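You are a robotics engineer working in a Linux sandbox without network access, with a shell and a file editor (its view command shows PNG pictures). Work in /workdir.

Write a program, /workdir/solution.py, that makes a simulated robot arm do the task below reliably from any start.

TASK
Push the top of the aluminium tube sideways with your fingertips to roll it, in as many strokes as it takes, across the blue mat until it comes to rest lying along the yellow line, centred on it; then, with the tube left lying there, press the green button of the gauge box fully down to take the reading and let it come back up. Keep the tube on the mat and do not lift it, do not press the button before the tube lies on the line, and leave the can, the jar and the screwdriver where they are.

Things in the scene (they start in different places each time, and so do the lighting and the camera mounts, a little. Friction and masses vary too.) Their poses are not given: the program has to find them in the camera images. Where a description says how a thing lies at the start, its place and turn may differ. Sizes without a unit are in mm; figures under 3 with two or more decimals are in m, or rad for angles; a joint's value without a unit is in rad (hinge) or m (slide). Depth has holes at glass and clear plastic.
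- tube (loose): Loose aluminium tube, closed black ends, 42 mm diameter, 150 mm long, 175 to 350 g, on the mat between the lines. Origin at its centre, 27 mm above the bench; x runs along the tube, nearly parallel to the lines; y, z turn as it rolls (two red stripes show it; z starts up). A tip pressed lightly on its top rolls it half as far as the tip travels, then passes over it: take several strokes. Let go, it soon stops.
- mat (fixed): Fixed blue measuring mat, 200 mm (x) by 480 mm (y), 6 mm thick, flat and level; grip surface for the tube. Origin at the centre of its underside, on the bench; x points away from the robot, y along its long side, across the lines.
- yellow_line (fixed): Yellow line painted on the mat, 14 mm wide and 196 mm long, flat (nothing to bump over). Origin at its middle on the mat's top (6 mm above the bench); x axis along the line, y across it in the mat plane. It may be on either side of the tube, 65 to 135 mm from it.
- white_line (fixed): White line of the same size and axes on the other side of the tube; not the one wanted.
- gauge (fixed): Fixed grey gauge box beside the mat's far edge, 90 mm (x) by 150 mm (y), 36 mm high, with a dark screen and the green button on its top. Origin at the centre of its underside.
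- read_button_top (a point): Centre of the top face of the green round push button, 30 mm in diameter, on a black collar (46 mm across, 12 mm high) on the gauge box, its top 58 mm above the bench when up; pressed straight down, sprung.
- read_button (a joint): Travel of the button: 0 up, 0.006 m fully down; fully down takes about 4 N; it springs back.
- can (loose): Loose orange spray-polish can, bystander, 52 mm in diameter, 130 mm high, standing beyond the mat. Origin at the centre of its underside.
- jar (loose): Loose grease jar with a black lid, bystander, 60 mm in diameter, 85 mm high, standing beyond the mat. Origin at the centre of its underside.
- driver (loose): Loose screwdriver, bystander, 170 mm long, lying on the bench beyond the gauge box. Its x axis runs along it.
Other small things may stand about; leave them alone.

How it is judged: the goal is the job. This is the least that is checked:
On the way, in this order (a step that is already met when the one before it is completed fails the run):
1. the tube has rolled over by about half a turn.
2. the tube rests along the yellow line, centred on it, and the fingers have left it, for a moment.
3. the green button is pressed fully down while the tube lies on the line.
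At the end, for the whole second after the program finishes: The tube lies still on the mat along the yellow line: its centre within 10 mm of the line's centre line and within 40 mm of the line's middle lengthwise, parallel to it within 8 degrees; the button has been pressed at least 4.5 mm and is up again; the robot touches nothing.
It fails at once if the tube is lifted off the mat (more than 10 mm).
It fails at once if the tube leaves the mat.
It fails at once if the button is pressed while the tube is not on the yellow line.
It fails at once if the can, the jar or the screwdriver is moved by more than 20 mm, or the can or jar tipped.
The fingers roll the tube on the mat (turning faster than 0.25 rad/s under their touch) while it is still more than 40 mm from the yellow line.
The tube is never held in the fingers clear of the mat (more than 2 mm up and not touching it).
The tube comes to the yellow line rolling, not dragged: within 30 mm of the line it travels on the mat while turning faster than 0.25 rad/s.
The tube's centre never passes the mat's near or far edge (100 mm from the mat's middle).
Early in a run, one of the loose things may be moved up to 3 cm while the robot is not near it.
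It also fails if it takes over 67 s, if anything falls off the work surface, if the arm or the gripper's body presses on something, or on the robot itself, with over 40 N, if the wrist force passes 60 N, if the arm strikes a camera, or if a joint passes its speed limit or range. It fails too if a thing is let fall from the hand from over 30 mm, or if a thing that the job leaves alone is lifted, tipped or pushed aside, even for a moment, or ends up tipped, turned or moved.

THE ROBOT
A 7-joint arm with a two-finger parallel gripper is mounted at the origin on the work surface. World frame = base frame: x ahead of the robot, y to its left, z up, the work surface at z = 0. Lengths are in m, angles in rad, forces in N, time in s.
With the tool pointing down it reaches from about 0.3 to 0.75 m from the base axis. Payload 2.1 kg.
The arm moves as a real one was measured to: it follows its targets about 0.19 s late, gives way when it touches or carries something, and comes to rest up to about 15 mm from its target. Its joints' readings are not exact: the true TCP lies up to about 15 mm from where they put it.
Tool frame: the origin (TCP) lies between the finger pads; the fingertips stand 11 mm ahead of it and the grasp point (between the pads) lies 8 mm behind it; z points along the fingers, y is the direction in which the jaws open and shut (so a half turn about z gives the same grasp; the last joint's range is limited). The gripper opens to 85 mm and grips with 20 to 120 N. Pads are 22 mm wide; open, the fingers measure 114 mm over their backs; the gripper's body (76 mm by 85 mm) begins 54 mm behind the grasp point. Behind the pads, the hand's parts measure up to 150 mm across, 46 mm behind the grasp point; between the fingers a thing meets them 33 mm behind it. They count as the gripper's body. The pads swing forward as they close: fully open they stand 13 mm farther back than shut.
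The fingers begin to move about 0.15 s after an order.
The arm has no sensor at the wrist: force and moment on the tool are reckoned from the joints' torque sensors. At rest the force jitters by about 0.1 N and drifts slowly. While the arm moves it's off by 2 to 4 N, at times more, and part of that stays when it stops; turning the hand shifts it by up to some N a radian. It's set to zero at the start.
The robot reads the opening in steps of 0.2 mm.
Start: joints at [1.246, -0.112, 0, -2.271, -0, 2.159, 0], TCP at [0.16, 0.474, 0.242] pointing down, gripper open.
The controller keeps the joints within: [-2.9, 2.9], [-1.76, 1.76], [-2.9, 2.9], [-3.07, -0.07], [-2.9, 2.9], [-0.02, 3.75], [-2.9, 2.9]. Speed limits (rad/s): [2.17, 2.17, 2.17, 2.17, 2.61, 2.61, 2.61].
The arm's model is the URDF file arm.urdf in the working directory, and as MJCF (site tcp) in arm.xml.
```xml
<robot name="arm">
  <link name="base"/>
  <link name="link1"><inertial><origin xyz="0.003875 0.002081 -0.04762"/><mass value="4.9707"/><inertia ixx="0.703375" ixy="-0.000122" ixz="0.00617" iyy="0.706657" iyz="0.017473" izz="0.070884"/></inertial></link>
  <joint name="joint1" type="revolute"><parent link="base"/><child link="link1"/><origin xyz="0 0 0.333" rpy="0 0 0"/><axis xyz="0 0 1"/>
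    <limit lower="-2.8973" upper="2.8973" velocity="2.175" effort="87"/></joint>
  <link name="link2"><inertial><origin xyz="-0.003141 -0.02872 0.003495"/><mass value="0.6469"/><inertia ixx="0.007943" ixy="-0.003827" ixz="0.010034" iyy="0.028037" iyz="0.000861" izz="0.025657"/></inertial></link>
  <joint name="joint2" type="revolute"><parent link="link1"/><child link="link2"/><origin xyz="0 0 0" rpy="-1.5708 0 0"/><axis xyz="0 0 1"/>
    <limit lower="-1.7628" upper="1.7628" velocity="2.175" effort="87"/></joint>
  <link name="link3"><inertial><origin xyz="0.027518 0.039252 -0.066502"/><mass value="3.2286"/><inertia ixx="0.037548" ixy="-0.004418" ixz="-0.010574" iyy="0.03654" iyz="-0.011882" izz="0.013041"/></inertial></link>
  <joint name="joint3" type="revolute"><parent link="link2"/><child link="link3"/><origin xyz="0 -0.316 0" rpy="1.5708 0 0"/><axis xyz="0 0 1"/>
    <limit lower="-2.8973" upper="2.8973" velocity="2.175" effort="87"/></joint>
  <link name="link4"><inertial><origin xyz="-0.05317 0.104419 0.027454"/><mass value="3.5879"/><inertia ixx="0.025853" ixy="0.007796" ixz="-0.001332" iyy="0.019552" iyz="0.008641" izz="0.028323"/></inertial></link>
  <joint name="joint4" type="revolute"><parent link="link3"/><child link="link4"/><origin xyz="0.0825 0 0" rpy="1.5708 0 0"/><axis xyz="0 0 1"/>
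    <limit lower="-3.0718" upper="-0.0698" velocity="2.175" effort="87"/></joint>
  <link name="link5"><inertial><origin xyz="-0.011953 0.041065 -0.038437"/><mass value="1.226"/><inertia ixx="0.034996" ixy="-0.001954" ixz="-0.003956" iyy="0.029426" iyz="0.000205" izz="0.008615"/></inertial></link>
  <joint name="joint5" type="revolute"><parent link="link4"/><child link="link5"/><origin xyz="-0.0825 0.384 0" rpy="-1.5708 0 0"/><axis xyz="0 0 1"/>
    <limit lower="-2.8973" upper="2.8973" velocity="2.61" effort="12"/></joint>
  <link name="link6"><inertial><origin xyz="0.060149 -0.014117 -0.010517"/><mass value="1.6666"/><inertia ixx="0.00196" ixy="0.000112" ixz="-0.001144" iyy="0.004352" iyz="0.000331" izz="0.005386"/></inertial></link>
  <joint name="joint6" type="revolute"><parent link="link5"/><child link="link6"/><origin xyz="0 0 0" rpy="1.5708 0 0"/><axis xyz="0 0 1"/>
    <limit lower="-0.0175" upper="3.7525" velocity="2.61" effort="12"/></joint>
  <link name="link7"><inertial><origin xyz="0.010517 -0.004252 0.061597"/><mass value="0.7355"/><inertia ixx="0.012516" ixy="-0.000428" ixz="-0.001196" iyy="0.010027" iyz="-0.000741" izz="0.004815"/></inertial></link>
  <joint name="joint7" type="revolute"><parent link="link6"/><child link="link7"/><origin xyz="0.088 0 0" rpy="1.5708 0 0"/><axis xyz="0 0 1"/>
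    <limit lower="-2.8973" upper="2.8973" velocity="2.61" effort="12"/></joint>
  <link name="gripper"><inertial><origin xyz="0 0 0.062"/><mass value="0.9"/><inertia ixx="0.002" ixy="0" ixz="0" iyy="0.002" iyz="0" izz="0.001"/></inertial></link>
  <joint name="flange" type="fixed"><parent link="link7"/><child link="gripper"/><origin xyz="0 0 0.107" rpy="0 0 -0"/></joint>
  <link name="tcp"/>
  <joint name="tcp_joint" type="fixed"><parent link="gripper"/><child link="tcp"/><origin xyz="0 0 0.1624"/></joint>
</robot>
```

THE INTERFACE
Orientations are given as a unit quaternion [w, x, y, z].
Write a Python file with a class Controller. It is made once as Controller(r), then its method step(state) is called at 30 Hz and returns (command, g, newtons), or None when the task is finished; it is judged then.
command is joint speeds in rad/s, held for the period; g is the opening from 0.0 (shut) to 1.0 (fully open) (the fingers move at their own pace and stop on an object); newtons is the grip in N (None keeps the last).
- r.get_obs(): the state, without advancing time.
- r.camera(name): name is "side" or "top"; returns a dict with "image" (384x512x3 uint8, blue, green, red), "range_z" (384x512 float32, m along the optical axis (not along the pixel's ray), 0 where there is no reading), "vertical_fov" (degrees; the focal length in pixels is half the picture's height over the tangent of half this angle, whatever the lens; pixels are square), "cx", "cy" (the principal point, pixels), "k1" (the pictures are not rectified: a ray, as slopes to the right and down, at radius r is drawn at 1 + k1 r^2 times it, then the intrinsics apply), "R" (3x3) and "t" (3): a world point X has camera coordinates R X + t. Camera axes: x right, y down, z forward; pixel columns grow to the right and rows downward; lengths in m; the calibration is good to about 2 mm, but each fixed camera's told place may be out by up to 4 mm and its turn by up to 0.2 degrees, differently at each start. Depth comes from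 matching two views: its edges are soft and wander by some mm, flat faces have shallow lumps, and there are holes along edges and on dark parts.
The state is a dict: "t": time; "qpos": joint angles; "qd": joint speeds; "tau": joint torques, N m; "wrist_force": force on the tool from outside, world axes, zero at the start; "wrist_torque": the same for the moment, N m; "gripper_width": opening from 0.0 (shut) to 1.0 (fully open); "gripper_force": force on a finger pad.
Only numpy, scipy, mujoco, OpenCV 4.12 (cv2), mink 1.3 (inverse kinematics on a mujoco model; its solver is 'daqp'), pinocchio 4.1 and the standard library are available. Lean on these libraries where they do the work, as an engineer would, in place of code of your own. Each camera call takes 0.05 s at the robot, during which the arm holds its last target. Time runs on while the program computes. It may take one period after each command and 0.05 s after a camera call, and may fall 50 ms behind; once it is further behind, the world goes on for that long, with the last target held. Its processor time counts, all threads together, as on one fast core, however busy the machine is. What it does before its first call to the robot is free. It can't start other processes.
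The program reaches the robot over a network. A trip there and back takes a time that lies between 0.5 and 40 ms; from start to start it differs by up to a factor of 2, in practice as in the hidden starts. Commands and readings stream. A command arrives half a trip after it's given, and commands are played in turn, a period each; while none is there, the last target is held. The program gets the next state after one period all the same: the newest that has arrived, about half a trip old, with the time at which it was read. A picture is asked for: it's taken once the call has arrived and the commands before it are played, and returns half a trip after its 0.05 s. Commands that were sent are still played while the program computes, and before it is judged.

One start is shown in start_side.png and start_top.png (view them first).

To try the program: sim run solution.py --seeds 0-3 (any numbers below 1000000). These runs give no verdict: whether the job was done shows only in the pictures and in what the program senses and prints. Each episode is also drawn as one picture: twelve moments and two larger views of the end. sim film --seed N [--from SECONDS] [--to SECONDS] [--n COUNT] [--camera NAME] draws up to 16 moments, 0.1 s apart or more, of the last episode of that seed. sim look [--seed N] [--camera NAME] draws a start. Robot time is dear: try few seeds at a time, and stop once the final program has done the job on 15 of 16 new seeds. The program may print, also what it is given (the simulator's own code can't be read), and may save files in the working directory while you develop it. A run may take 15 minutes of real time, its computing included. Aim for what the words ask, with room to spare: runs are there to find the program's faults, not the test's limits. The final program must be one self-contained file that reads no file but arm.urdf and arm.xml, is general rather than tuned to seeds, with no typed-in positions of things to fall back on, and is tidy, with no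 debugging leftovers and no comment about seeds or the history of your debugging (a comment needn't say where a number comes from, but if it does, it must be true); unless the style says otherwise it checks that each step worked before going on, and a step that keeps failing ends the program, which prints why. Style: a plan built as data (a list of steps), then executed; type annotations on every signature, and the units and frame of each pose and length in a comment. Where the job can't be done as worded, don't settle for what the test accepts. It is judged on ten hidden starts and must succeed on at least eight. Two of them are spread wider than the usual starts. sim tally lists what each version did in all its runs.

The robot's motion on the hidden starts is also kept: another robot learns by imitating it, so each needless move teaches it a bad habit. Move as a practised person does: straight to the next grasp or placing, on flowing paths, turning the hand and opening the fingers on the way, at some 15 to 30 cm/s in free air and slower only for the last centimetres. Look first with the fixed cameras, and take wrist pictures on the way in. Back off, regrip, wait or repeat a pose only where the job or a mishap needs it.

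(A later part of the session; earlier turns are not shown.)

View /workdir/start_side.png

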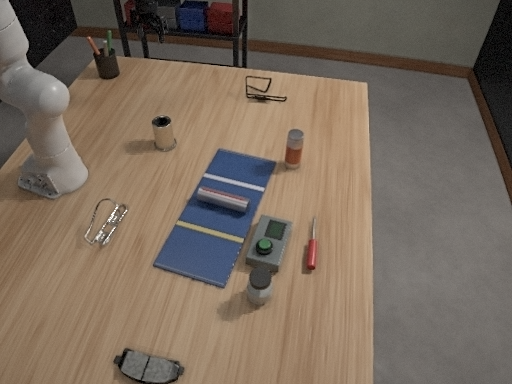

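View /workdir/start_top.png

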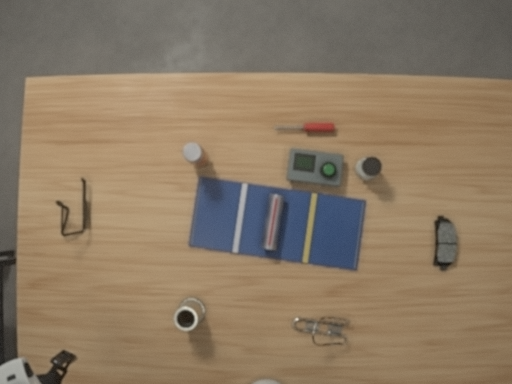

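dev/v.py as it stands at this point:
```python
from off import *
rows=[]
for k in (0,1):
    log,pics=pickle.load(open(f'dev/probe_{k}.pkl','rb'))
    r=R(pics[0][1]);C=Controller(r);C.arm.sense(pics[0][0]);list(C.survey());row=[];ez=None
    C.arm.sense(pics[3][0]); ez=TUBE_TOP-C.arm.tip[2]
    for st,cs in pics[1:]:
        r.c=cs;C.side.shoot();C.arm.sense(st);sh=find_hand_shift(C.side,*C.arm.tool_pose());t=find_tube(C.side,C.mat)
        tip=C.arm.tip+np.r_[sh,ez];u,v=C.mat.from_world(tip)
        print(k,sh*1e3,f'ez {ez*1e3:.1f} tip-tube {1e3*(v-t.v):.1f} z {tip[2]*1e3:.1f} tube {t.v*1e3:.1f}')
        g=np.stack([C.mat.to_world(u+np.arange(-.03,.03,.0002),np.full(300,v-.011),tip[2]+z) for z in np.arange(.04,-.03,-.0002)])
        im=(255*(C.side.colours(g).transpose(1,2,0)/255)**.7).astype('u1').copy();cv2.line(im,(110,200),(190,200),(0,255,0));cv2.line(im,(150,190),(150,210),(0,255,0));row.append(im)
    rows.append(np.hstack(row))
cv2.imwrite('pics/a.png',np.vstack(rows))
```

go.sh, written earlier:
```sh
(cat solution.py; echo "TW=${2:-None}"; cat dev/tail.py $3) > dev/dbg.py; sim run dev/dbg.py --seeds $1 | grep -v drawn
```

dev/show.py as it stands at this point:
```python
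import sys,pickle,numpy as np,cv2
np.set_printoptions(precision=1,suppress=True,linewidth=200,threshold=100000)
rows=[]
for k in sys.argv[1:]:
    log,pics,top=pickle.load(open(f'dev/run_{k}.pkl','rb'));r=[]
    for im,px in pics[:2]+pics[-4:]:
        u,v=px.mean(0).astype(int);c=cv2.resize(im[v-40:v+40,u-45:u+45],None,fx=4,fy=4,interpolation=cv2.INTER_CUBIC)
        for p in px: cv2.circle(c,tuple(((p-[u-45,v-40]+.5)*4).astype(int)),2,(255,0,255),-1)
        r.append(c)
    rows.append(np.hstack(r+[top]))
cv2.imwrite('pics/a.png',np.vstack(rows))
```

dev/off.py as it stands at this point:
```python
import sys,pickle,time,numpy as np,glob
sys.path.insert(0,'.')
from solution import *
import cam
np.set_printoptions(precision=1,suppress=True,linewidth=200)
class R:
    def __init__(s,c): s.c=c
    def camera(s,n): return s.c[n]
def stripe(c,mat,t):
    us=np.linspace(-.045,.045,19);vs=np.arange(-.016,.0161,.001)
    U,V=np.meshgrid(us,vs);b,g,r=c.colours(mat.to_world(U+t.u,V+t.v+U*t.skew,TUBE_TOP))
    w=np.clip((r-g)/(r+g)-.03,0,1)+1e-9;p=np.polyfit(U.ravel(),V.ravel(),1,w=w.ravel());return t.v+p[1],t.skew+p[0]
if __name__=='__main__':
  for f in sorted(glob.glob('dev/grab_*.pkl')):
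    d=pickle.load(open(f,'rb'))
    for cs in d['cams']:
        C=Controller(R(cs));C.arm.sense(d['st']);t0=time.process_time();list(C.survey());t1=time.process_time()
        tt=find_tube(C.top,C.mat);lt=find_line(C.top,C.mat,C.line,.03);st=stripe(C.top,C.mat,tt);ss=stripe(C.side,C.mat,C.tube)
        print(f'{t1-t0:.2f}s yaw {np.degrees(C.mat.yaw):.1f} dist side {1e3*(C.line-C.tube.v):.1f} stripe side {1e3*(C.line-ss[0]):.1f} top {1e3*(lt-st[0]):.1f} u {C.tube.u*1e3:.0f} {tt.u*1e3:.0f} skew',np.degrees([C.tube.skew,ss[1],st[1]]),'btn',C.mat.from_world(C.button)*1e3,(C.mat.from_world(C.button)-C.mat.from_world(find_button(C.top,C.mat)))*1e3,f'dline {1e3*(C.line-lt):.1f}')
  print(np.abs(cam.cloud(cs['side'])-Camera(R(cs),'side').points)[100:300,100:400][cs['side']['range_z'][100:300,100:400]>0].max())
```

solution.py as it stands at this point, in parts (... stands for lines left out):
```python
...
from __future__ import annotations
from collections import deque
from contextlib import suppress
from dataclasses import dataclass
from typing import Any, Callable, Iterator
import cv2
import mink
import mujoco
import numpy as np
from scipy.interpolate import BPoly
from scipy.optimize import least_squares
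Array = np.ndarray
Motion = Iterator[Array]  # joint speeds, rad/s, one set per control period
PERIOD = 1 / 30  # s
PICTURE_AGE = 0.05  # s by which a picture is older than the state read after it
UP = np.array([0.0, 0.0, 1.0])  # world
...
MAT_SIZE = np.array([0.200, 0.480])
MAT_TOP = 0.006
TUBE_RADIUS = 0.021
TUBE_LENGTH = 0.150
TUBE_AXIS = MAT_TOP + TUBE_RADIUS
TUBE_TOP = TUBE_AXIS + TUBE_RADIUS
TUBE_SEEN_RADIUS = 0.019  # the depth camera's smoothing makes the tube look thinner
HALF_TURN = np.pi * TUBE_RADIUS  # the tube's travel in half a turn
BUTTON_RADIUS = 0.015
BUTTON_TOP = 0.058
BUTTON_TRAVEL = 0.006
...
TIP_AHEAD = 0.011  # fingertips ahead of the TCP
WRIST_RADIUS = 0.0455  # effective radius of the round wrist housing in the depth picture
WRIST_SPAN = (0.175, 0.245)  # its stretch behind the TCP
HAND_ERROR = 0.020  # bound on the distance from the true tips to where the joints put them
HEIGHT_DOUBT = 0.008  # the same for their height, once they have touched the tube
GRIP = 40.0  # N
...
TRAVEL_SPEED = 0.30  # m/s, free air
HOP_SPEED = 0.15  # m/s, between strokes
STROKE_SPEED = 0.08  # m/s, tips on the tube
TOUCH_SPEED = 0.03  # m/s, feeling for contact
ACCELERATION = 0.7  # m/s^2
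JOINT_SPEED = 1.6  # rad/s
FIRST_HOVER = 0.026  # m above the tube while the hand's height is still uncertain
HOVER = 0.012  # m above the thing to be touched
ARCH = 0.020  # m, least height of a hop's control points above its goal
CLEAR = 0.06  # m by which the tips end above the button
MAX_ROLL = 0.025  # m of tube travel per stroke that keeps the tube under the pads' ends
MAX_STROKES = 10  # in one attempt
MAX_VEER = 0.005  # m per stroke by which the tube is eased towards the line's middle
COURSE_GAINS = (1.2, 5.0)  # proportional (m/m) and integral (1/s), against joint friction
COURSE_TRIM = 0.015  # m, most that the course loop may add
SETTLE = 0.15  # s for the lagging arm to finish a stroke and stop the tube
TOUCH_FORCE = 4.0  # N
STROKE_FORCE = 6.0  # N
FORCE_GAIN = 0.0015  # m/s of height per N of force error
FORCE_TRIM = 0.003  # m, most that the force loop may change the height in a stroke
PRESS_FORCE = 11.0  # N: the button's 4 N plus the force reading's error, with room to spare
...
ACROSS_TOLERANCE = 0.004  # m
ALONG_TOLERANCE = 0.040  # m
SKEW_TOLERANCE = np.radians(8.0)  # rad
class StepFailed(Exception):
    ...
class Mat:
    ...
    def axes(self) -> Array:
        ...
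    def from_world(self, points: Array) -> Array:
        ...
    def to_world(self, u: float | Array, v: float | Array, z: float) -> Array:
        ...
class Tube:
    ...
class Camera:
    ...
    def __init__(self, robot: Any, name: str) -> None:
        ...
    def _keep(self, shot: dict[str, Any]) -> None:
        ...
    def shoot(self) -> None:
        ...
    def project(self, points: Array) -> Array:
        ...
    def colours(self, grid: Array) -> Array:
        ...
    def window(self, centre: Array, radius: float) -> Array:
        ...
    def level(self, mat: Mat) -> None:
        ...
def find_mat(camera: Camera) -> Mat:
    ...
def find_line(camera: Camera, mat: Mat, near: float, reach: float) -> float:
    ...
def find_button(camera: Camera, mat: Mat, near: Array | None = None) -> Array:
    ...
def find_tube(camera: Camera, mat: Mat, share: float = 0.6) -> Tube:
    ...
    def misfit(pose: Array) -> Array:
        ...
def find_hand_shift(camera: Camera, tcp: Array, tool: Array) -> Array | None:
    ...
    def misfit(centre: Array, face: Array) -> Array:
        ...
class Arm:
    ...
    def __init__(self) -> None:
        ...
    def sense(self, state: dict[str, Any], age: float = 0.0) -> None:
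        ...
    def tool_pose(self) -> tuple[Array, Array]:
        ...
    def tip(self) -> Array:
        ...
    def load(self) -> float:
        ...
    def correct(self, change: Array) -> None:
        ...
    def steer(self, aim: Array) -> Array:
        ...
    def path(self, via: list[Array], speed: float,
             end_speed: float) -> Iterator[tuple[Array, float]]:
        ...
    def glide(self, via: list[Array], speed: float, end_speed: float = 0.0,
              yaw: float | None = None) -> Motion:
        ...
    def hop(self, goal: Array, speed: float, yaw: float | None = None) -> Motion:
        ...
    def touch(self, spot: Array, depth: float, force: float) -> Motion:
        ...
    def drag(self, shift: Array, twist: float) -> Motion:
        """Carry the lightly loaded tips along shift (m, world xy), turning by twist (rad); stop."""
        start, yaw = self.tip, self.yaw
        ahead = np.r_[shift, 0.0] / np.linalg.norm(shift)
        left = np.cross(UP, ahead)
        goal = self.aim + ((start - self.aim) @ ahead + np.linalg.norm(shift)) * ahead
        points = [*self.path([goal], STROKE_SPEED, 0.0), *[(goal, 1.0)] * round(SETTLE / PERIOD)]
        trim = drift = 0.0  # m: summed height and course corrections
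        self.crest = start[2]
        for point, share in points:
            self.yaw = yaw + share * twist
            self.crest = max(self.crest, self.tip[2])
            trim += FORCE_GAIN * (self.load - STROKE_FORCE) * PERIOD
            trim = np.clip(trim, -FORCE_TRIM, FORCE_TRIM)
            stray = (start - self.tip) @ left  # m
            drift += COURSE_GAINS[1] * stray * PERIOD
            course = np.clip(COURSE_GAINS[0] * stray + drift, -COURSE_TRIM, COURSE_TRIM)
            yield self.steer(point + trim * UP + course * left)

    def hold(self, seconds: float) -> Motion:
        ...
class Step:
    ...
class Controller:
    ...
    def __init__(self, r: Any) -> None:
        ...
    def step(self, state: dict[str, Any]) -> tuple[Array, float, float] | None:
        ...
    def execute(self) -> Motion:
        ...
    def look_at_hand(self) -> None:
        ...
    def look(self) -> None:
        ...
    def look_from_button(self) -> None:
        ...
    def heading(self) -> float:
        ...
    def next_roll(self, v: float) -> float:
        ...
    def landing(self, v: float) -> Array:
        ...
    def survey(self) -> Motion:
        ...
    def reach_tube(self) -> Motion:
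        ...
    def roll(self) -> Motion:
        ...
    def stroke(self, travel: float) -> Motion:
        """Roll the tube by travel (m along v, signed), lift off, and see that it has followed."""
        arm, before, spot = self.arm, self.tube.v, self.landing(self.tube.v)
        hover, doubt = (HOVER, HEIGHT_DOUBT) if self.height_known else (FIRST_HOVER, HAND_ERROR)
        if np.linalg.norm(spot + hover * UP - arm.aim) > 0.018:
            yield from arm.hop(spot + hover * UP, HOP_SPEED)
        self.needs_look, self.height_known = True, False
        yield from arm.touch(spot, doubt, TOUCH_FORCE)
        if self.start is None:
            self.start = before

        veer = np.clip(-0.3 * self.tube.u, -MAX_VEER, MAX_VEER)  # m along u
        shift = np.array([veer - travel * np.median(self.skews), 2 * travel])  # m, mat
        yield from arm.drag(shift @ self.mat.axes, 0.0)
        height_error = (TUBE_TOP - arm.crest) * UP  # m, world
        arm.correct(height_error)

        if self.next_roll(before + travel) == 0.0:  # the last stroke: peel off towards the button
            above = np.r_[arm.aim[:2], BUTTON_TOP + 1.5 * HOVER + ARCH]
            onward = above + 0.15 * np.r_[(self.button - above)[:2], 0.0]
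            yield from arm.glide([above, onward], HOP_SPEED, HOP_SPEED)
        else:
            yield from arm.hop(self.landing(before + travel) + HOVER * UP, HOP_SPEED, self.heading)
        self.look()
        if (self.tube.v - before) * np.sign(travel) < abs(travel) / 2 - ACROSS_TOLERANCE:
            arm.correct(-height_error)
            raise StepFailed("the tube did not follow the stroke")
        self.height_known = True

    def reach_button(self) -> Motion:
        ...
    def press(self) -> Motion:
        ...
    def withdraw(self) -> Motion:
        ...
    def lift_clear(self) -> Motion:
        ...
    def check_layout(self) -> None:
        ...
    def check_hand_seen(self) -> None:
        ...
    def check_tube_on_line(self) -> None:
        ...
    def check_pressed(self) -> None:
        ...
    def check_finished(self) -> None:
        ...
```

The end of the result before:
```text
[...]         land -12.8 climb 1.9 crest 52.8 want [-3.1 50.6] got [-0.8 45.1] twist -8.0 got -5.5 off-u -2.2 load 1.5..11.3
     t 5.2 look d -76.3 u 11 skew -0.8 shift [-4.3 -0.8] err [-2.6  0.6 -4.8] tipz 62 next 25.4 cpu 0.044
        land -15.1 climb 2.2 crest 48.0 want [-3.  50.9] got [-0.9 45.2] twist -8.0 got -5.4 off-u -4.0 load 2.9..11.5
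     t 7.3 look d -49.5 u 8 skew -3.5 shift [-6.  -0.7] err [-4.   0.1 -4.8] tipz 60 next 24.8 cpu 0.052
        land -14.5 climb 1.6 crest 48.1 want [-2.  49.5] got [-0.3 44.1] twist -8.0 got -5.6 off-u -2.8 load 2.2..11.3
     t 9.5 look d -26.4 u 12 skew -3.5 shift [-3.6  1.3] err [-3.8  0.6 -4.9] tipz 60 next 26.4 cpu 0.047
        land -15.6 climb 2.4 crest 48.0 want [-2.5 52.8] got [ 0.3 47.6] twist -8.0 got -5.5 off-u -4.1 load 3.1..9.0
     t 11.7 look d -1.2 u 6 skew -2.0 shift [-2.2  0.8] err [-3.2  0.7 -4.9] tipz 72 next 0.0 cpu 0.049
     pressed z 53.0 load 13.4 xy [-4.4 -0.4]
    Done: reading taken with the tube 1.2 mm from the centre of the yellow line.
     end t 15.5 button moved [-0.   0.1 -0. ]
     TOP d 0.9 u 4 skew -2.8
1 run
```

```bash
cd /workdir; python3 - <<'E'
s=open('solution.py').read()
def rep(a,b):
    global s
    assert s.count(a)==1,(a,s.count(a)); s=s.replace(a,b)
rep("""        ahead = np.r_[shift, 0.0] / np.linalg.norm(shift)
        left = np.cross(UP, ahead)
        goal = self.aim + ((start - self.aim) @ ahead + np.linalg.norm(shift)) * ahead
""","""        left = np.cross(UP, np.r_[shift, 0.0]) / np.linalg.norm(shift)
        goal = np.r_[start[:2] + shift, self.aim[2]]
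""")
rep("""        veer = np.clip(-0.3 * self.tube.u, -MAX_VEER, MAX_VEER)  # m along u
        shift = np.array([veer - travel * np.median(self.skews), 2 * travel])  # m, mat
        yield from arm.drag(shift @ self.mat.axes, 0.0)
""","""        # The rolling tube follows the tips' lengthwise drift, and a little of their twist.
        skew = np.median(self.skews)
        veer = np.clip(-0.4 * self.tube.u, -MAX_VEER, MAX_VEER)  # m along u
        twist = np.clip(-4 * (skew - np.clip(skew, -FREE_SKEW, FREE_SKEW)), -MAX_TWIST, MAX_TWIST)
        shift = np.array([veer - travel * skew, 2 * travel])  # m, mat
        yield from arm.drag(shift @ self.mat.axes, twist)
""")
rep("MAX_VEER = 0.005","MAX_VEER = 0.007")
rep("COURSE_GAINS =","FREE_SKEW = np.radians(1.5)  # rad of the tube's skew that are left uncorrected\nMAX_TWIST = np.radians(10.0)  # rad per stroke by which the hand turns against the rest\nCOURSE_GAINS =")
rep("yield from arm.hop(spot + hover * UP, HOP_SPEED)","yield from arm.hop(spot + hover * UP, HOP_SPEED, self.heading)")
open('solution.py','w').write(s)
E
cat > dev/t1.py <<'E'
B2=Controller
class Controller(B2):
    # the line pretended 45 mm from the tube; first look 28 mm stale
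    def reach_tube(s):
        d=s.tube.v+np.sign(s.line-s.tube.v)*.045-s.line; s.line+=d; s.lt+=d
        s.tube=Tube(s.tube.u+.015,s.tube.v+.024,0.)
        yield from super().reach_tube()
E
cat > dev/t2.py <<'E'
B2=Controller
class Controller(B2):
    # force spike in the first descent; last stroke 8 mm too long
    def step(s,st):
        if hasattr(s,'tube') and s.start is None and s.needs_look and s.arm.tip[2]<.066: st=dict(st,wrist_force=st['wrist_force']+[0,0,7])
        return super().step(st)
    def stroke(s,travel):
        if not hasattr(s,'done') and s.next_roll(s.tube.v+travel)==0:
            s.done=1; nr=s.next_roll; yield from super().stroke(travel+np.sign(travel)*.0035*0+0) if False else s.over(travel)
        else: yield from super().stroke(travel)
    def over(s,travel):
        d=np.sign(travel)*.008; s.line+=d
        yield from super().stroke(travel+d)
        s.line-=d
E
sh dev/go.sh 13-13 None dev/t1.py; sh dev/go.sh 4-4 None dev/t2.py
```

```text
seed 13: ran (18.03 s)
  peaks (forces smoothed over 0.04 s; joint_speed as a share of its limit): {'wrist_N': 11.84, 'joint_speed': 0.48}
  printed:
    key 89175 mat [506.6 105.7] -6 tube u -6 d 89.2 skew 1.1
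     t 2.4 look d 43.9 u -8 skew -0.3 shift [-4.5  1.1] err [-4.5  1.1  0. ] tipz 92 next -22.0 cpu 0.038
        land 9.7 climb 0.1 crest 53.6 want [  2.9 -44. ] got [  2.8 -39. ] twist -0.0 got -0.2 off-u -1.1 load 4.4..11.4
     t 5.2 look d 22.2 u -4 skew -1.1 shift [-5.3 -0.3] err [-4.9  0.4 -5.6] tipz 61 next -22.2 cpu 0.039
        land 9.6 climb 0.2 crest 48.1 want [  1.2 -44.3] got [  2.6 -39.7] twist -0.0 got -1.7 off-u -4.5 load 3.6..11.1
     t 7.2 look d 1.3 u 0 skew 0.1 shift [-6.5 -1.4] err [-5.5 -0.3 -5.6] tipz 62 next -23.4 cpu 0.046
        land 10.0 climb 0.2 crest 47.7 want [ -0.1 -46.8] got [  2.2 -42.1] twist -0.0 got -1.7 off-u -4.2 load 5.2..9.7
     t 9.2 look d -22.2 u 1 skew -2.3 shift [-6.9 -1. ] err [-6.1 -0.6 -5.4] tipz 58 next 22.2 cpu 0.042
        land -13.6 climb 1.2 crest 48.1 want [-0.2 44.4] got [-0.4 39. ] twist -0.0 got 1.7 off-u -4.7 load 3.4..10.3
     t 11.3 look d -0.5 u -2 skew -1.2 shift [-5.6 -0.8] err [-5.9 -0.7 -5.5] tipz 70 next 0.0 cpu 0.054
     pressed z 53.6 load 13.2 xy [-2.1 -2.6]
    Done: reading taken with the tube 1.0 mm from the centre of the yellow line.
     end t 14.7 button moved [0. 0. 0.]
     TOP d 0.7 u 4 skew 1.8
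1 run
seed 4: ran (25.22 s)
  peaks (forces smoothed over 0.04 s; joint_speed as a share of its limit): {'wrist_N': 13.03, 'joint_speed': 0.5}
  printed:
    key 112897 mat [509.4 -66. ] -10 tube u 7 d 112.9 skew 3.6
     t 2.8 look d 113.1 u 8 skew 4.7 shift [-5.1  2.9] err [-5.1  2.9  0. ] tipz 98 next -22.6 cpu 0.053
        land 11.3 climb 0.0 crest 63.9 want [ -1.4 -45.2] got [ -2.2 -44.7] twist -10.0 got -7.3 off-u -2.0 load -2.4..7.1
     t 4.8 look d 112.1 u 7 skew 4.6 shift [-5.6  2.2] err [ -5.4   2.6 -15.9] tipz 61 next -22.4 cpu 0.051
    Trying again to roll the tube: the tube did not follow the stroke.
        land 11.6 climb 0.8 crest 53.6 want [ -1.  -44.8] got [  2.8 -43.4] twist -10.0 got -8.9 off-u -3.3 load 5.7..10.3
     t 7.5 look d 90.0 u 6 skew 0.6 shift [-7.   1.8] err [-6.   2.3 -5.6] tipz 62 next -22.5 cpu 0.048
        land 12.5 climb 1.5 crest 48.0 want [ -0.7 -45. ] got [  2.9 -44.7] twist -10.0 got -7.4 off-u -4.9 load 4.2..10.8
     t 9.6 look d 65.4 u 7 skew 0.7 shift [-5.9  1.8] err [-6.   2.1 -5.5] tipz 61 next -21.8 cpu 0.044
        land 12.4 climb 1.7 crest 48.1 want [ -2.  -43.6] got [  1.6 -40.6] twist -4.6 got -4.2 off-u -4.6 load 4.5..10.9
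     t 11.6 look d 41.8 u 8 skew 1.3 shift [-4.3  3.2] err [-5.3  2.5 -5.6] tipz 61 next -20.9 cpu 0.044
        land 12.0 climb 1.4 crest 48.1 want [ -2.6 -41.8] got [  0.5 -37.8] twist -0.0 got -0.1 off-u -5.3 load 3.0..12.2
     t 13.6 look d 19.3 u 8 skew -0.4 shift [-5.9  3.2] err [-5.5  2.8 -5.7] tipz 61 next -19.3 cpu 0.051
        land 13.9 climb 1.7 crest 48.0 want [ -3.  -54.6] got [ -1.8 -51.8] twist -0.0 got -1.7 off-u -5.0 load 1.0..10.2
     t 15.9 look d -1.0 u 11 skew 2.0 shift [-2.6  3.9] err [-4.4  3.2 -5.7] tipz 72 next 0.0 cpu 0.054
        land -5.9 climb 0.1 crest 47.9 want [-4.3 18.1] got [0.  9.4] twist -0.0 got 0.6 off-u -2.6 load 5.2..9.4
     t 17.9 look d -1.0 u 7 skew 0.0 shift [-3.2  3.5] err [-3.9  3.3 -5.6] tipz 72 next 0.0 cpu 0.045
     pressed z 53.6 load 13.0 xy [-2.7 -0.9]
    Done: reading taken with the tube 0.3 mm from the centre of the yellow line.
     end t 21.5 button moved [-0.1 -0.3  0. ]
     TOP d -4.3 u 8 skew 0.8
1 run
```

```bash
cd /workdir; python3 - <<'E'
import pickle,glob,cv2,numpy as np
r=[]
for k in (112897,106291,90611,127103,82634,85857):
    t=pickle.load(open(f'dev/run_{k}.pkl','rb'))[2][70:,70:170].copy(); t=cv2.resize(t,None,fx=3,fy=3); r.append(t)
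cv2.imwrite('pics/a.png',np.hstack(r))
E
awk 'length>100' solution.py; sed -n 20,85p solution.py; sed -n '/^class Arm/,$p' solution.py
```

View /workdir/pics/a.png

```text
import numpy as np
from scipy.interpolate import BPoly
from scipy.optimize import least_squares

Array = np.ndarray
Motion = Iterator[Array]  # joint speeds, rad/s, one set per control period

PERIOD = 1 / 30  # s
PICTURE_AGE = 0.05  # s by which a picture is older than the state read after it
UP = np.array([0.0, 0.0, 1.0])  # world

# The things: sizes in m, heights in m above the bench (world z).
MAT_SIZE = np.array([0.200, 0.480])
MAT_TOP = 0.006
TUBE_RADIUS = 0.021
TUBE_LENGTH = 0.150
TUBE_AXIS = MAT_TOP + TUBE_RADIUS
TUBE_TOP = TUBE_AXIS + TUBE_RADIUS
TUBE_SEEN_RADIUS = 0.019  # the depth camera's smoothing makes the tube look thinner
HALF_TURN = np.pi * TUBE_RADIUS  # the tube's travel in half a turn
BUTTON_RADIUS = 0.015
BUTTON_TOP = 0.058
BUTTON_TRAVEL = 0.006

# The hand: m, tool frame.
TIP_AHEAD = 0.011  # fingertips ahead of the TCP
WRIST_RADIUS = 0.0455  # effective radius of the round wrist housing in the depth picture
WRIST_SPAN = (0.175, 0.245)  # its stretch behind the TCP
HAND_ERROR = 0.020  # bound on the distance from the true tips to where the joints put them
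HEIGHT_DOUBT = 0.008  # the same for their height, once they have touched the tube
GRIP = 40.0  # N

# The motion.
TRAVEL_SPEED = 0.30  # m/s, free air
HOP_SPEED = 0.15  # m/s, between strokes
STROKE_SPEED = 0.08  # m/s, tips on the tube
TOUCH_SPEED = 0.03  # m/s, feeling for contact
ACCELERATION = 0.7  # m/s^2
JOINT_SPEED = 1.6  # rad/s
FIRST_HOVER = 0.026  # m above the tube while the hand's height is still uncertain
HOVER = 0.012  # m above the thing to be touched
ARCH = 0.020  # m, least height of a hop's control points above its goal
CLEAR = 0.06  # m by which the tips end above the button
MAX_ROLL = 0.025  # m of tube travel per stroke that keeps the tube under the pads' ends
MAX_STROKES = 10  # in one attempt
MAX_VEER = 0.007  # m per stroke by which the tube is eased towards the line's middle
FREE_SKEW = np.radians(1.5)  # rad of the tube's skew that are left uncorrected
MAX_TWIST = np.radians(10.0)  # rad per stroke by which the hand turns against the rest
COURSE_GAINS = (1.2, 5.0)  # proportional (m/m) and integral (1/s), against joint friction
COURSE_TRIM = 0.015  # m, most that the course loop may add
SETTLE = 0.15  # s for the lagging arm to finish a stroke and stop the tube
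TOUCH_FORCE = 4.0  # N
STROKE_FORCE = 6.0  # N
FORCE_GAIN = 0.0015  # m/s of height per N of force error
FORCE_TRIM = 0.003  # m, most that the force loop may change the height in a stroke
PRESS_FORCE = 11.0  # N: the button's 4 N plus the force reading's error, with room to spare

# What counts as lying on the line (mat frame).
ACROSS_TOLERANCE = 0.004  # m
ALONG_TOLERANCE = 0.040  # m
SKEW_TOLERANCE = np.radians(8.0)  # rad


class StepFailed(Exception):
    """An attempt at a step did not work; the message says why."""

class Arm:
    """Steers the fingertips, pointing down. Positions are those of the true tips (m, world)."""

    def __init__(self) -> None:
        model = mujoco.MjModel.from_xml_path("arm.xml")
        self.sensed = mink.Configuration(model)
        self.target = mink.Configuration(model)
        self.tool_task = mink.FrameTask("tcp", "site", position_cost=1.0, orientation_cost=0.5)
        self.elbow_task = mink.PostureTask(model, cost=0.1 * np.eye(model.nv)[2])  # joint 3 only
        self.elbow_task.set_target(np.zeros(model.nq))
        speeds = {model.joint(i).name: JOINT_SPEED for i in range(model.njnt)}
        self.limits = [mink.ConfigurationLimit(model), mink.VelocityLimit(model, speeds)]
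        self.error = np.zeros(3)  # true tips less where the joints put them (m, world)
        self.aim = np.zeros(3)  # the tips' target (m, world)
        self.yaw = 0.0  # target heading of the tool's x axis (rad, world)
        self.speed = 0.0  # the target's speed along its path (m/s)
        self.forces: deque[float] = deque(maxlen=12)  # latest upward forces on the tool (N)
        self.free_force = 0.0  # their reading with the tips in free air (N)
        self.crest = 0.0  # the tips' greatest height in the last drag (m, world z)

    def sense(self, state: dict[str, Any], age: float = 0.0) -> None:
        """Take in a state, and pose the model as the arm was age (s) before it."""
        self.sensed.update(state["qpos"] - age * state["qd"])
        if not self.forces:
            self.target.update(state["qpos"])
            tool = self.tool_pose()[1]
            self.aim, self.yaw = self.tip, np.arctan2(tool[1, 0], tool[0, 0])
        self.forces.append(float(state["wrist_force"][2]))

    def tool_pose(self) -> tuple[Array, Array]:
        """The TCP (m, world) and the tool's axes (columns, world) by the joint readings."""
        pose = self.sensed.get_transform_frame_to_world("tcp", "site")
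        return pose.translation(), pose.rotation().as_matrix()

    @property
    def tip(self) -> Array:
        """Where the tips are now (m, world)."""
        tcp, tool = self.tool_pose()
        return tcp + TIP_AHEAD * tool[:, 2] + self.error

    @property
    def load(self) -> float:
        """How hard the tips press down (N); a spike in a single reading does not count."""
        return min(self.forces[-1], self.forces[-2]) - self.free_force

    def correct(self, change: Array) -> None:
        """Learn that the tips are really change (m, world) away; the arm itself does not move."""
        self.error = self.error + change
        self.aim = self.aim + change

    def steer(self, aim: Array) -> Array:
        """Joint speeds (rad/s) that take the tips' target to aim (m, world) in one period."""
        self.aim = aim
        down = mink.SO3.from_rpy_radians(np.pi, 0.0, self.yaw)
        tcp = aim - self.error + TIP_AHEAD * UP
        self.tool_task.set_target(mink.SE3.from_rotation_and_translation(down, tcp))
        speeds = mink.solve_ik(self.target, [self.tool_task, self.elbow_task], PERIOD, "daqp",
                               damping=1e-6, limits=self.limits)
        self.target.integrate_inplace(speeds, PERIOD)
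        return speeds

    def path(self, via: list[Array], speed: float,
             end_speed: float) -> Iterator[tuple[Array, float]]:
        """Time a Bezier curve from the present target, with control points via (m, world).

        Yields each period's point (m, world) and the share of the way done. Speeds are in m/s.
        """
        curve = BPoly(np.array([self.aim, *via])[:, None], [0, 1])(np.linspace(0, 1, 200))
        lengths = np.r_[0, np.cumsum(np.linalg.norm(np.diff(curve, axis=0), axis=1))]
        done, total = 0.0, max(lengths[-1], 1e-6)
        while done < total:
            braking = np.sqrt(end_speed ** 2 + 2 * ACCELERATION * (total - done))
            self.speed = min(speed, self.speed + ACCELERATION * PERIOD, braking)
            done = min(done + self.speed * PERIOD, total)
            yield np.array([np.interp(done, lengths, axis) for axis in curve.T]), done / total
        self.speed = end_speed

    def glide(self, via: list[Array], speed: float, end_speed: float = 0.0,
              yaw: float | None = None) -> Motion:
        """Follow a path through free air (see path), turning to yaw (rad, world) on the way."""
        start = self.yaw
        for point, share in self.path(via, speed, end_speed):
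            if yaw is not None:
                self.yaw = start + share * (yaw - start)
            yield self.steer(point)

    def hop(self, goal: Array, speed: float, yaw: float | None = None) -> Motion:
        """Arc up, over and down to goal (m, world), arriving ready to feel for contact."""
        apex = max(self.aim[2], goal[2] + ARCH)  # m, world z
        yield from self.glide([np.r_[self.aim[:2], apex], np.r_[goal[:2], apex], goal],
                              speed, TOUCH_SPEED, yaw)

    def touch(self, spot: Array, depth: float, force: float) -> Motion:
        """Come down on spot (m, world) until the load is force (N), at most depth (m) below it."""
        self.free_force = float(np.median(self.forces))
        floor = spot[2] - depth - 0.02  # the target leads the tips by lag, friction and load
        while self.load < force or self.tip[2] > spot[2] + depth:
            if self.tip[2] < spot[2] - depth or self.aim[2] < floor:
                raise StepFailed("the fingertips met nothing where contact was expected")
            if self.load > 2 * PRESS_FORCE:
                raise StepFailed("the fingertips met something too high up")
            sideways = 0.3 * (spot - self.aim + 0.5 * (spot - self.tip))[:2]  # m, world xy
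            yield self.steer(self.aim + np.r_[sideways, -TOUCH_SPEED * PERIOD])
        self.speed = 0.0

    def drag(self, shift: Array, twist: float) -> Motion:
        """Carry the lightly loaded tips along shift (m, world xy), turning by twist (rad); stop."""
        start, yaw = self.tip, self.yaw
        left = np.cross(UP, np.r_[shift, 0.0]) / np.linalg.norm(shift)
        goal = np.r_[start[:2] + shift, self.aim[2]]
        points = [*self.path([goal], STROKE_SPEED, 0.0), *[(goal, 1.0)] * round(SETTLE / PERIOD)]
        trim = drift = 0.0  # m: summed height and course corrections
        self.crest = start[2]
        for point, share in points:
            self.yaw = yaw + share * twist
            self.crest = max(self.crest, self.tip[2])
            trim += FORCE_GAIN * (self.load - STROKE_FORCE) * PERIOD
            trim = np.clip(trim, -FORCE_TRIM, FORCE_TRIM)
            stray = (start - self.tip) @ left  # m
            drift += COURSE_GAINS[1] * stray * PERIOD
            course = np.clip(COURSE_GAINS[0] * stray + drift, -COURSE_TRIM, COURSE_TRIM)
            yield self.steer(point + trim * UP + course * left)

    def hold(self, seconds: float) -> Motion:
        self.speed = 0.0
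        for _ in range(round(seconds / PERIOD)):
            yield self.steer(self.aim)


# ---------------------------------------------------------------- the job


@dataclass(frozen=True)
class Step:
    """One step of the plan: act, then check, which raises StepFailed if it has not worked."""

    name: str
    act: Callable[[], Motion]
    check: Callable[[], None]
    attempts: int
    resume: str | None = None  # the step to go back to after a failure, if not this one


class Controller:
    """Builds the plan and executes it, one control period at a time."""

    top: Camera
    side: Camera
    mat: Mat
    line: float  # v of the yellow line (m, mat)
    button: Array  # centre of its top (m, world)
    tube: Tube  # as last seen

    def __init__(self, r: Any) -> None:
        self.robot = r
        self.arm = Arm()
        self.hand_looks = 0  # pictures in which the hand has been measured
        self.height_known = False  # whether a good stroke has told the hand's height
        self.start: float | None = None  # v of the tube at the first touch (m, mat)
        self.needs_look = False  # whether it may have been touched since it was last seen
        self.rolled = 0.0  # the farthest it has been from there (m)
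        self.skews: deque[float] = deque(maxlen=5)  # its latest measured skews (rad)
        self.pressed_to = np.inf  # the tips' height at the bottom of the press (m, world z)
        self.plan = [
            Step("survey the bench", self.survey, self.check_layout, 3),
            Step("reach over the tube", self.reach_tube, self.check_hand_seen, 3),
            Step("roll the tube", self.roll, self.check_tube_on_line, 4),
            Step("reach over the button", self.reach_button, self.check_tube_on_line, 3,
                 resume="roll the tube"),
            Step("press the button", self.press, self.check_pressed, 2,
                 resume="reach over the button"),
            Step("let the button up", self.withdraw, self.check_finished, 2),
        ]
        self.motion = self.execute()

    def step(self, state: dict[str, Any]) -> tuple[Array, float, float] | None:
        self.arm.sense(state)
        speeds = next(self.motion, None)
        return None if speeds is None else (speeds, 0.0, GRIP)

    def execute(self) -> Motion:
        """Run the plan; a step that keeps failing ends it with the hand lifted clear."""
        names = [step.name for step in self.plan]
        failures = dict.fromkeys(names, 0)
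        index = 0
        while index < len(self.plan):
            step = self.plan[index]
            try:
                yield from step.act()
                step.check()
                index += 1
            except StepFailed as why:
                failures[step.name] += 1
                if failures[step.name] == step.attempts:
                    print(f"Gave up: could not {step.name}: {why}.")
                    yield from self.lift_clear()
                    return
                print(f"Trying again to {step.name}: {why}.")
                index = names.index(step.resume or step.name)
        print(f"Done: reading taken with the tube {1000 * abs(self.tube.v - self.line):.1f} mm"
              " from the centre of the yellow line.")

    # Looking and planning strokes.

    def look_at_hand(self) -> None:
        """Take a picture from the side and measure where the hand really is."""
        self.side.shoot()
        self.arm.sense(self.robot.get_obs(), PICTURE_AGE)
        shift = find_hand_shift(self.side, *self.arm.tool_pose())
        if shift is not None:
            self.hand_looks += 1
            gain = max(1 / self.hand_looks, 0.4)
            self.arm.correct(np.r_[gain * (shift - self.arm.error[:2]), 0.0])

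    def look(self) -> None:
        """Measure the hand and the tube below it in one picture."""
        self.look_at_hand()
        self.tube = find_tube(self.side, self.mat)
        self.needs_look = False
        self.skews.append(self.tube.skew)
        if self.start is not None:
            self.rolled = max(self.rolled, abs(self.tube.v - self.start))

    def look_from_button(self) -> None:
        """Measure the hand, and the tube unless the arm hides it; it is untouched since."""
        self.look_at_hand()
        with suppress(StepFailed):
            self.tube = find_tube(self.side, self.mat, share=0.9)

    @property
    def heading(self) -> float:
        """The tool's yaw (rad, world) that lays the jaws' direction along the lines."""
        return self.mat.yaw + np.pi / 2

    def next_roll(self, v: float) -> float:
        """The next stroke's signed share (m) of the way left from v (m, mat); 0 on arrival.

        A tube that starts less than half a turn from the line is first rolled that far.
        """
        start = v if self.start is None else self.start
        goal = self.line
        if max(self.rolled, abs(v - start)) < HALF_TURN - ACROSS_TOLERANCE:
            goal = start + np.copysign(max(abs(goal - start), HALF_TURN), goal - start)
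        elif abs(goal - v) <= ACROSS_TOLERANCE:
            return 0.0
        strokes = max(np.ceil((abs(goal - v) - ACROSS_TOLERANCE) / MAX_ROLL), 1)
        return float((goal - v) / strokes)

    def landing(self, v: float) -> Array:
        """Where the tips start (m, world) so that the stroke is centred on a tube at v (m, mat)."""
        return self.mat.to_world(self.tube.u, v - self.next_roll(v) / 2, TUBE_TOP)

    # Actions.

    def survey(self) -> Motion:
        yield from self.arm.hold(PERIOD)
        self.top, self.side = Camera(self.robot, "top"), Camera(self.robot, "side")
        self.mat = find_mat(self.top)
        self.top.level(self.mat)
        self.side.level(self.mat)
        line = find_line(self.top, self.mat, 0.0, MAT_SIZE[1] / 2 - 0.015)
        self.line = find_line(self.side, self.mat, line, 0.03)
        self.button = find_button(self.top, self.mat)
        try:
            self.button = find_button(self.side, self.mat, self.button)
        except StepFailed:  # hidden from the side: allow for how the cameras disagree on the line
            self.button[:2] += (self.line - line) * self.mat.axes[1]
        self.tube = find_tube(self.side, self.mat)

    def reach_tube(self) -> Motion:
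        """Sweep in above the clutter and curve down, with the jaws along the tube."""
        goal = self.landing(self.tube.v) + FIRST_HOVER * UP
        above = np.r_[goal[:2], self.arm.aim[2]]
        yield from self.arm.glide([(self.arm.aim + 3 * above) / 4, above, goal], TRAVEL_SPEED,
                                  TOUCH_SPEED, self.heading)
        self.look()

    def roll(self) -> Motion:
        """Stroke the tube until it has arrived."""
        if self.needs_look:
            yield from self.arm.hop(self.landing(self.tube.v) + FIRST_HOVER * UP, HOP_SPEED)
            self.look()
        for _ in range(MAX_STROKES):
            travel = self.next_roll(self.tube.v)
            if travel == 0.0:
                return
            yield from self.stroke(travel)

    def stroke(self, travel: float) -> Motion:
        """Roll the tube by travel (m along v, signed), lift off, and see that it has followed."""
        arm, before, spot = self.arm, self.tube.v, self.landing(self.tube.v)
        hover, doubt = (HOVER, HEIGHT_DOUBT) if self.height_known else (FIRST_HOVER, HAND_ERROR)
        if np.linalg.norm(spot + hover * UP - arm.aim) > 0.018:
            yield from arm.hop(spot + hover * UP, HOP_SPEED, self.heading)
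        self.needs_look, self.height_known = True, False
        yield from arm.touch(spot, doubt, TOUCH_FORCE)
        if self.start is None:
            self.start = before

        # The rolling tube follows the tips' lengthwise drift, and a little of their twist.
        skew = np.median(self.skews)
        veer = np.clip(-0.4 * self.tube.u, -MAX_VEER, MAX_VEER)  # m along u
        twist = np.clip(-4 * (skew - np.clip(skew, -FREE_SKEW, FREE_SKEW)), -MAX_TWIST, MAX_TWIST)
        shift = np.array([veer - travel * skew, 2 * travel])  # m, mat
        yield from arm.drag(shift @ self.mat.axes, twist)
        height_error = (TUBE_TOP - arm.crest) * UP  # m, world
        arm.correct(height_error)

        if self.next_roll(before + travel) == 0.0:  # the last stroke: peel off towards the button
            above = np.r_[arm.aim[:2], BUTTON_TOP + 1.5 * HOVER + ARCH]
            onward = above + 0.15 * np.r_[(self.button - above)[:2], 0.0]
            yield from arm.glide([above, onward], HOP_SPEED, HOP_SPEED)
        else:
            yield from arm.hop(self.landing(before + travel) + HOVER * UP, HOP_SPEED, self.heading)
        self.look()
        if (self.tube.v - before) * np.sign(travel) < abs(travel) / 2 - ACROSS_TOLERANCE:
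            arm.correct(-height_error)
            raise StepFailed("the tube did not follow the stroke")
        self.height_known = True

    def reach_button(self) -> Motion:
        yield from self.arm.hop(self.button + 1.5 * HOVER * UP, TRAVEL_SPEED)
        self.look_from_button()

    def press(self) -> Motion:
        yield from self.arm.touch(self.button - BUTTON_TRAVEL * UP, HEIGHT_DOUBT, PRESS_FORCE)
        yield from self.arm.hold(0.2)
        self.pressed_to = self.arm.tip[2]

    def withdraw(self) -> Motion:
        yield from self.lift_clear()
        self.look_from_button()

    def lift_clear(self) -> Motion:
        height = max(self.arm.aim[2], BUTTON_TOP + CLEAR)  # m, world z
        yield from self.arm.glide([np.r_[self.arm.aim[:2], height]], HOP_SPEED)
        yield from self.arm.hold(0.25)

    # Checks.

    def check_layout(self) -> None:
        """Both cameras must tell the same distance from the tube to the line."""
        from_top = find_tube(self.top, self.mat).v - find_line(self.top, self.mat, self.line, 0.03)
        if abs(self.tube.v - self.line - from_top) > 0.012:
            raise StepFailed("the cameras disagree on how far the tube is from the line")

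    def check_hand_seen(self) -> None:
        if self.hand_looks == 0:
            raise StepFailed("the side camera does not see the wrist")

    def check_tube_on_line(self) -> None:
        off = abs(self.tube.v - self.line)  # m
        if off > 1.5 * ACROSS_TOLERANCE:  # wider than the aim, to allow for the camera's scatter
            raise StepFailed(f"the tube is {1000 * off:.0f} mm off the line")
        if abs(self.tube.u) > ALONG_TOLERANCE:
            raise StepFailed("the tube lies too near one end of the line")
        if abs(np.median(self.skews)) > SKEW_TOLERANCE:
            raise StepFailed("the tube lies askew")

    def check_pressed(self) -> None:
        if self.arm.load < PRESS_FORCE / 2 or self.pressed_to > BUTTON_TOP - BUTTON_TRAVEL / 3:
            raise StepFailed("the button did not go fully down")

    def check_finished(self) -> None:
        if self.arm.tip[2] < BUTTON_TOP + HOVER:
            raise StepFailed("the fingertips have not left the button")
        if np.linalg.norm(find_button(self.side, self.mat, self.button) - self.button) > 0.002:
            raise StepFailed("the button has not come back up")
        self.check_tube_on_line()
```

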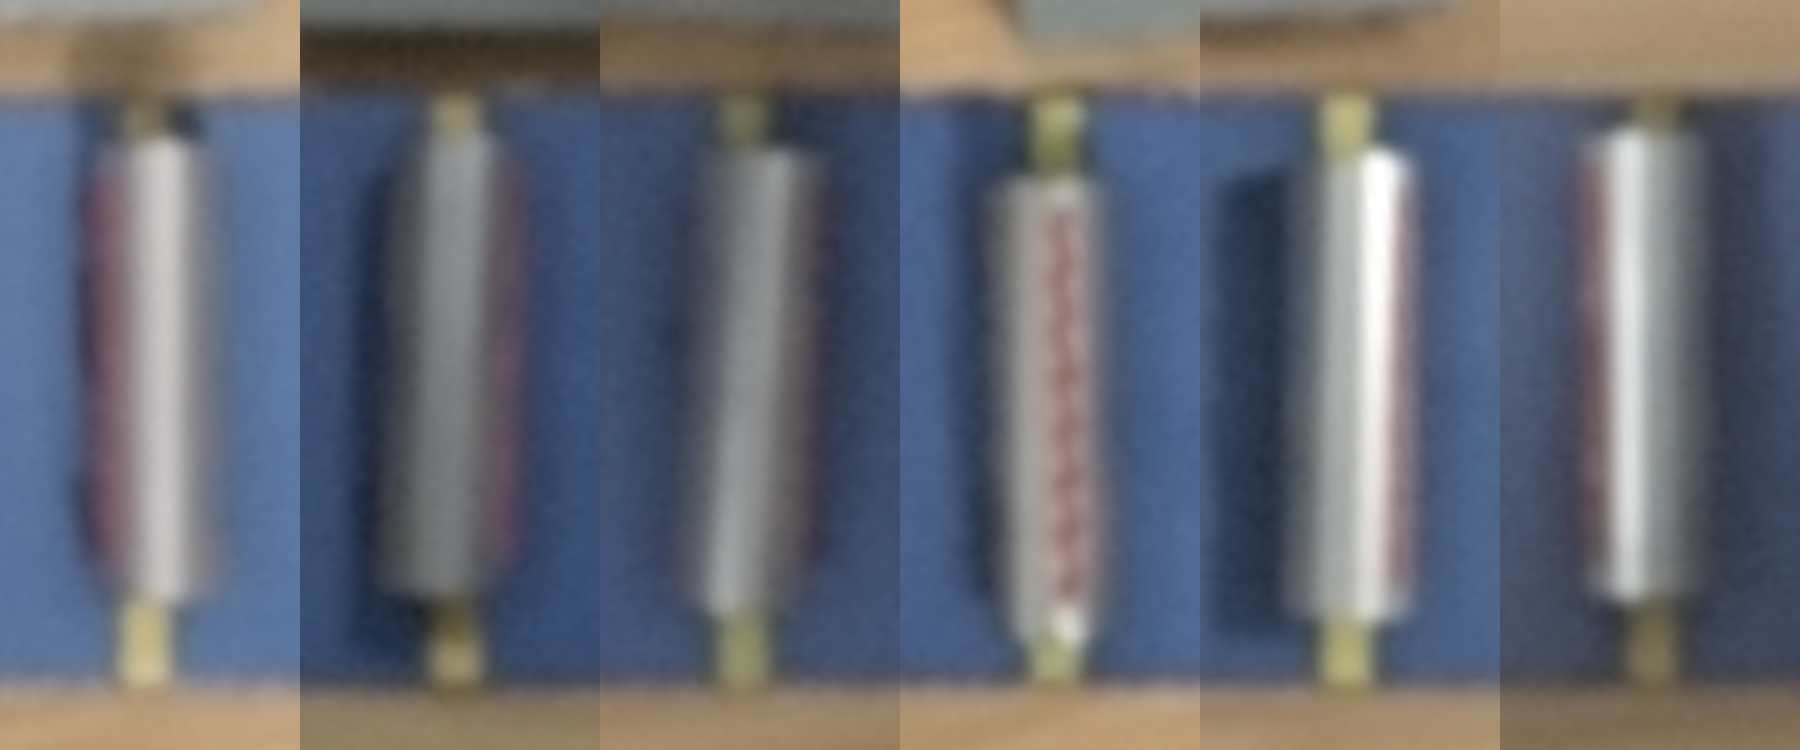

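```bash
cd /workdir; python3 - <<'E'
s=open('solution.py').read()
def rep(a,b):
    global s
    assert s.count(a)==1,(a,s.count(a)); s=s.replace(a,b)
rep("spot[2] - depth - 0.02  #","spot[2] - depth - 0.03  #")
rep("# the depth camera's smoothing makes the tube look thinner","# its effective radius in the smoothed depth picture")
rep("""        self.needs_look = False  # whether it may have been touched since it was last seen
        self.rolled = 0.0  # the farthest it has been from there (m)
""","""        self.rolled = 0.0  # the farthest it has been from there (m)
        self.needs_look = False  # whether it may have been touched since it was last seen
""")
rep("unless the arm hides it; it is untouched since.","unless the arm now hides it (its last sighting holds).")
rep("        self.yaw = 0.0  # target","        self.yaw = 0.0  # target")
rep("    tube: Tube  # as last seen","    tube: Tube  # as last seen (m and rad, mat)")
open('solution.py','w').write(s)
E
awk 'length>100' solution.py
cat > dev/v.py <<'E'
from off import *
for f in sorted(glob.glob('dev/grab_*.pkl')):
    d=pickle.load(open(f,'rb'));out=[];ref=None
    for g in ([1,1,1],[.5,.5,.5],[1.5,1.5,1.5],[.85,1,1.15],[1.15,1,.85],[.75,1,1.2]):
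        cs={n:dict(c,image=np.clip(c['image']*np.array(g),0,255).astype('u1')) for n,c in d['cams'][0].items()}
        C=Controller(R(cs));C.arm.sense(d['st'])
        try:
            list(C.survey());C.check_layout();x=np.r_[C.mat.to_world(0.,C.line,0.),C.button];ref=x if ref is None else ref
            out.append(f'{abs(x-ref).max()*1e3:.1f}')
        except StepFailed as e: out.append(str(e))
    print(out)
E
python3 dev/v.py
```

```text
['0.0', '2.8', '5.9', '3.5', 'the blue patch is not the size of the mat', 'the blue patch is not the size of the mat']
['0.0', '0.7', '0.0', '1.8', '2.7', '2.7']
['0.0', '0.6', '0.0', '1.2', 'the side camera does not see the yellow line', 'the blue patch is not the size of the mat']
['0.0', '0.1', '0.5', '1.0', 'the side camera does not see the yellow line', '1.5']
['0.0', '2.5', '0.1', '2.6', '3.2', '2.5']
['0.0', 'the side camera does not see the yellow line', '5.6', '1.1', 'the side camera does not see the yellow line', 'the blue patch is not the size of the mat']
['0.0', '3.9', '0.1', 'the blue patch is not the size of the mat', 'the blue patch is not the size of the mat', 'no blue mat in sight']
['0.0', '0.0', '0.1', '0.8', 'the side camera does not see the yellow line', '1.6']
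```

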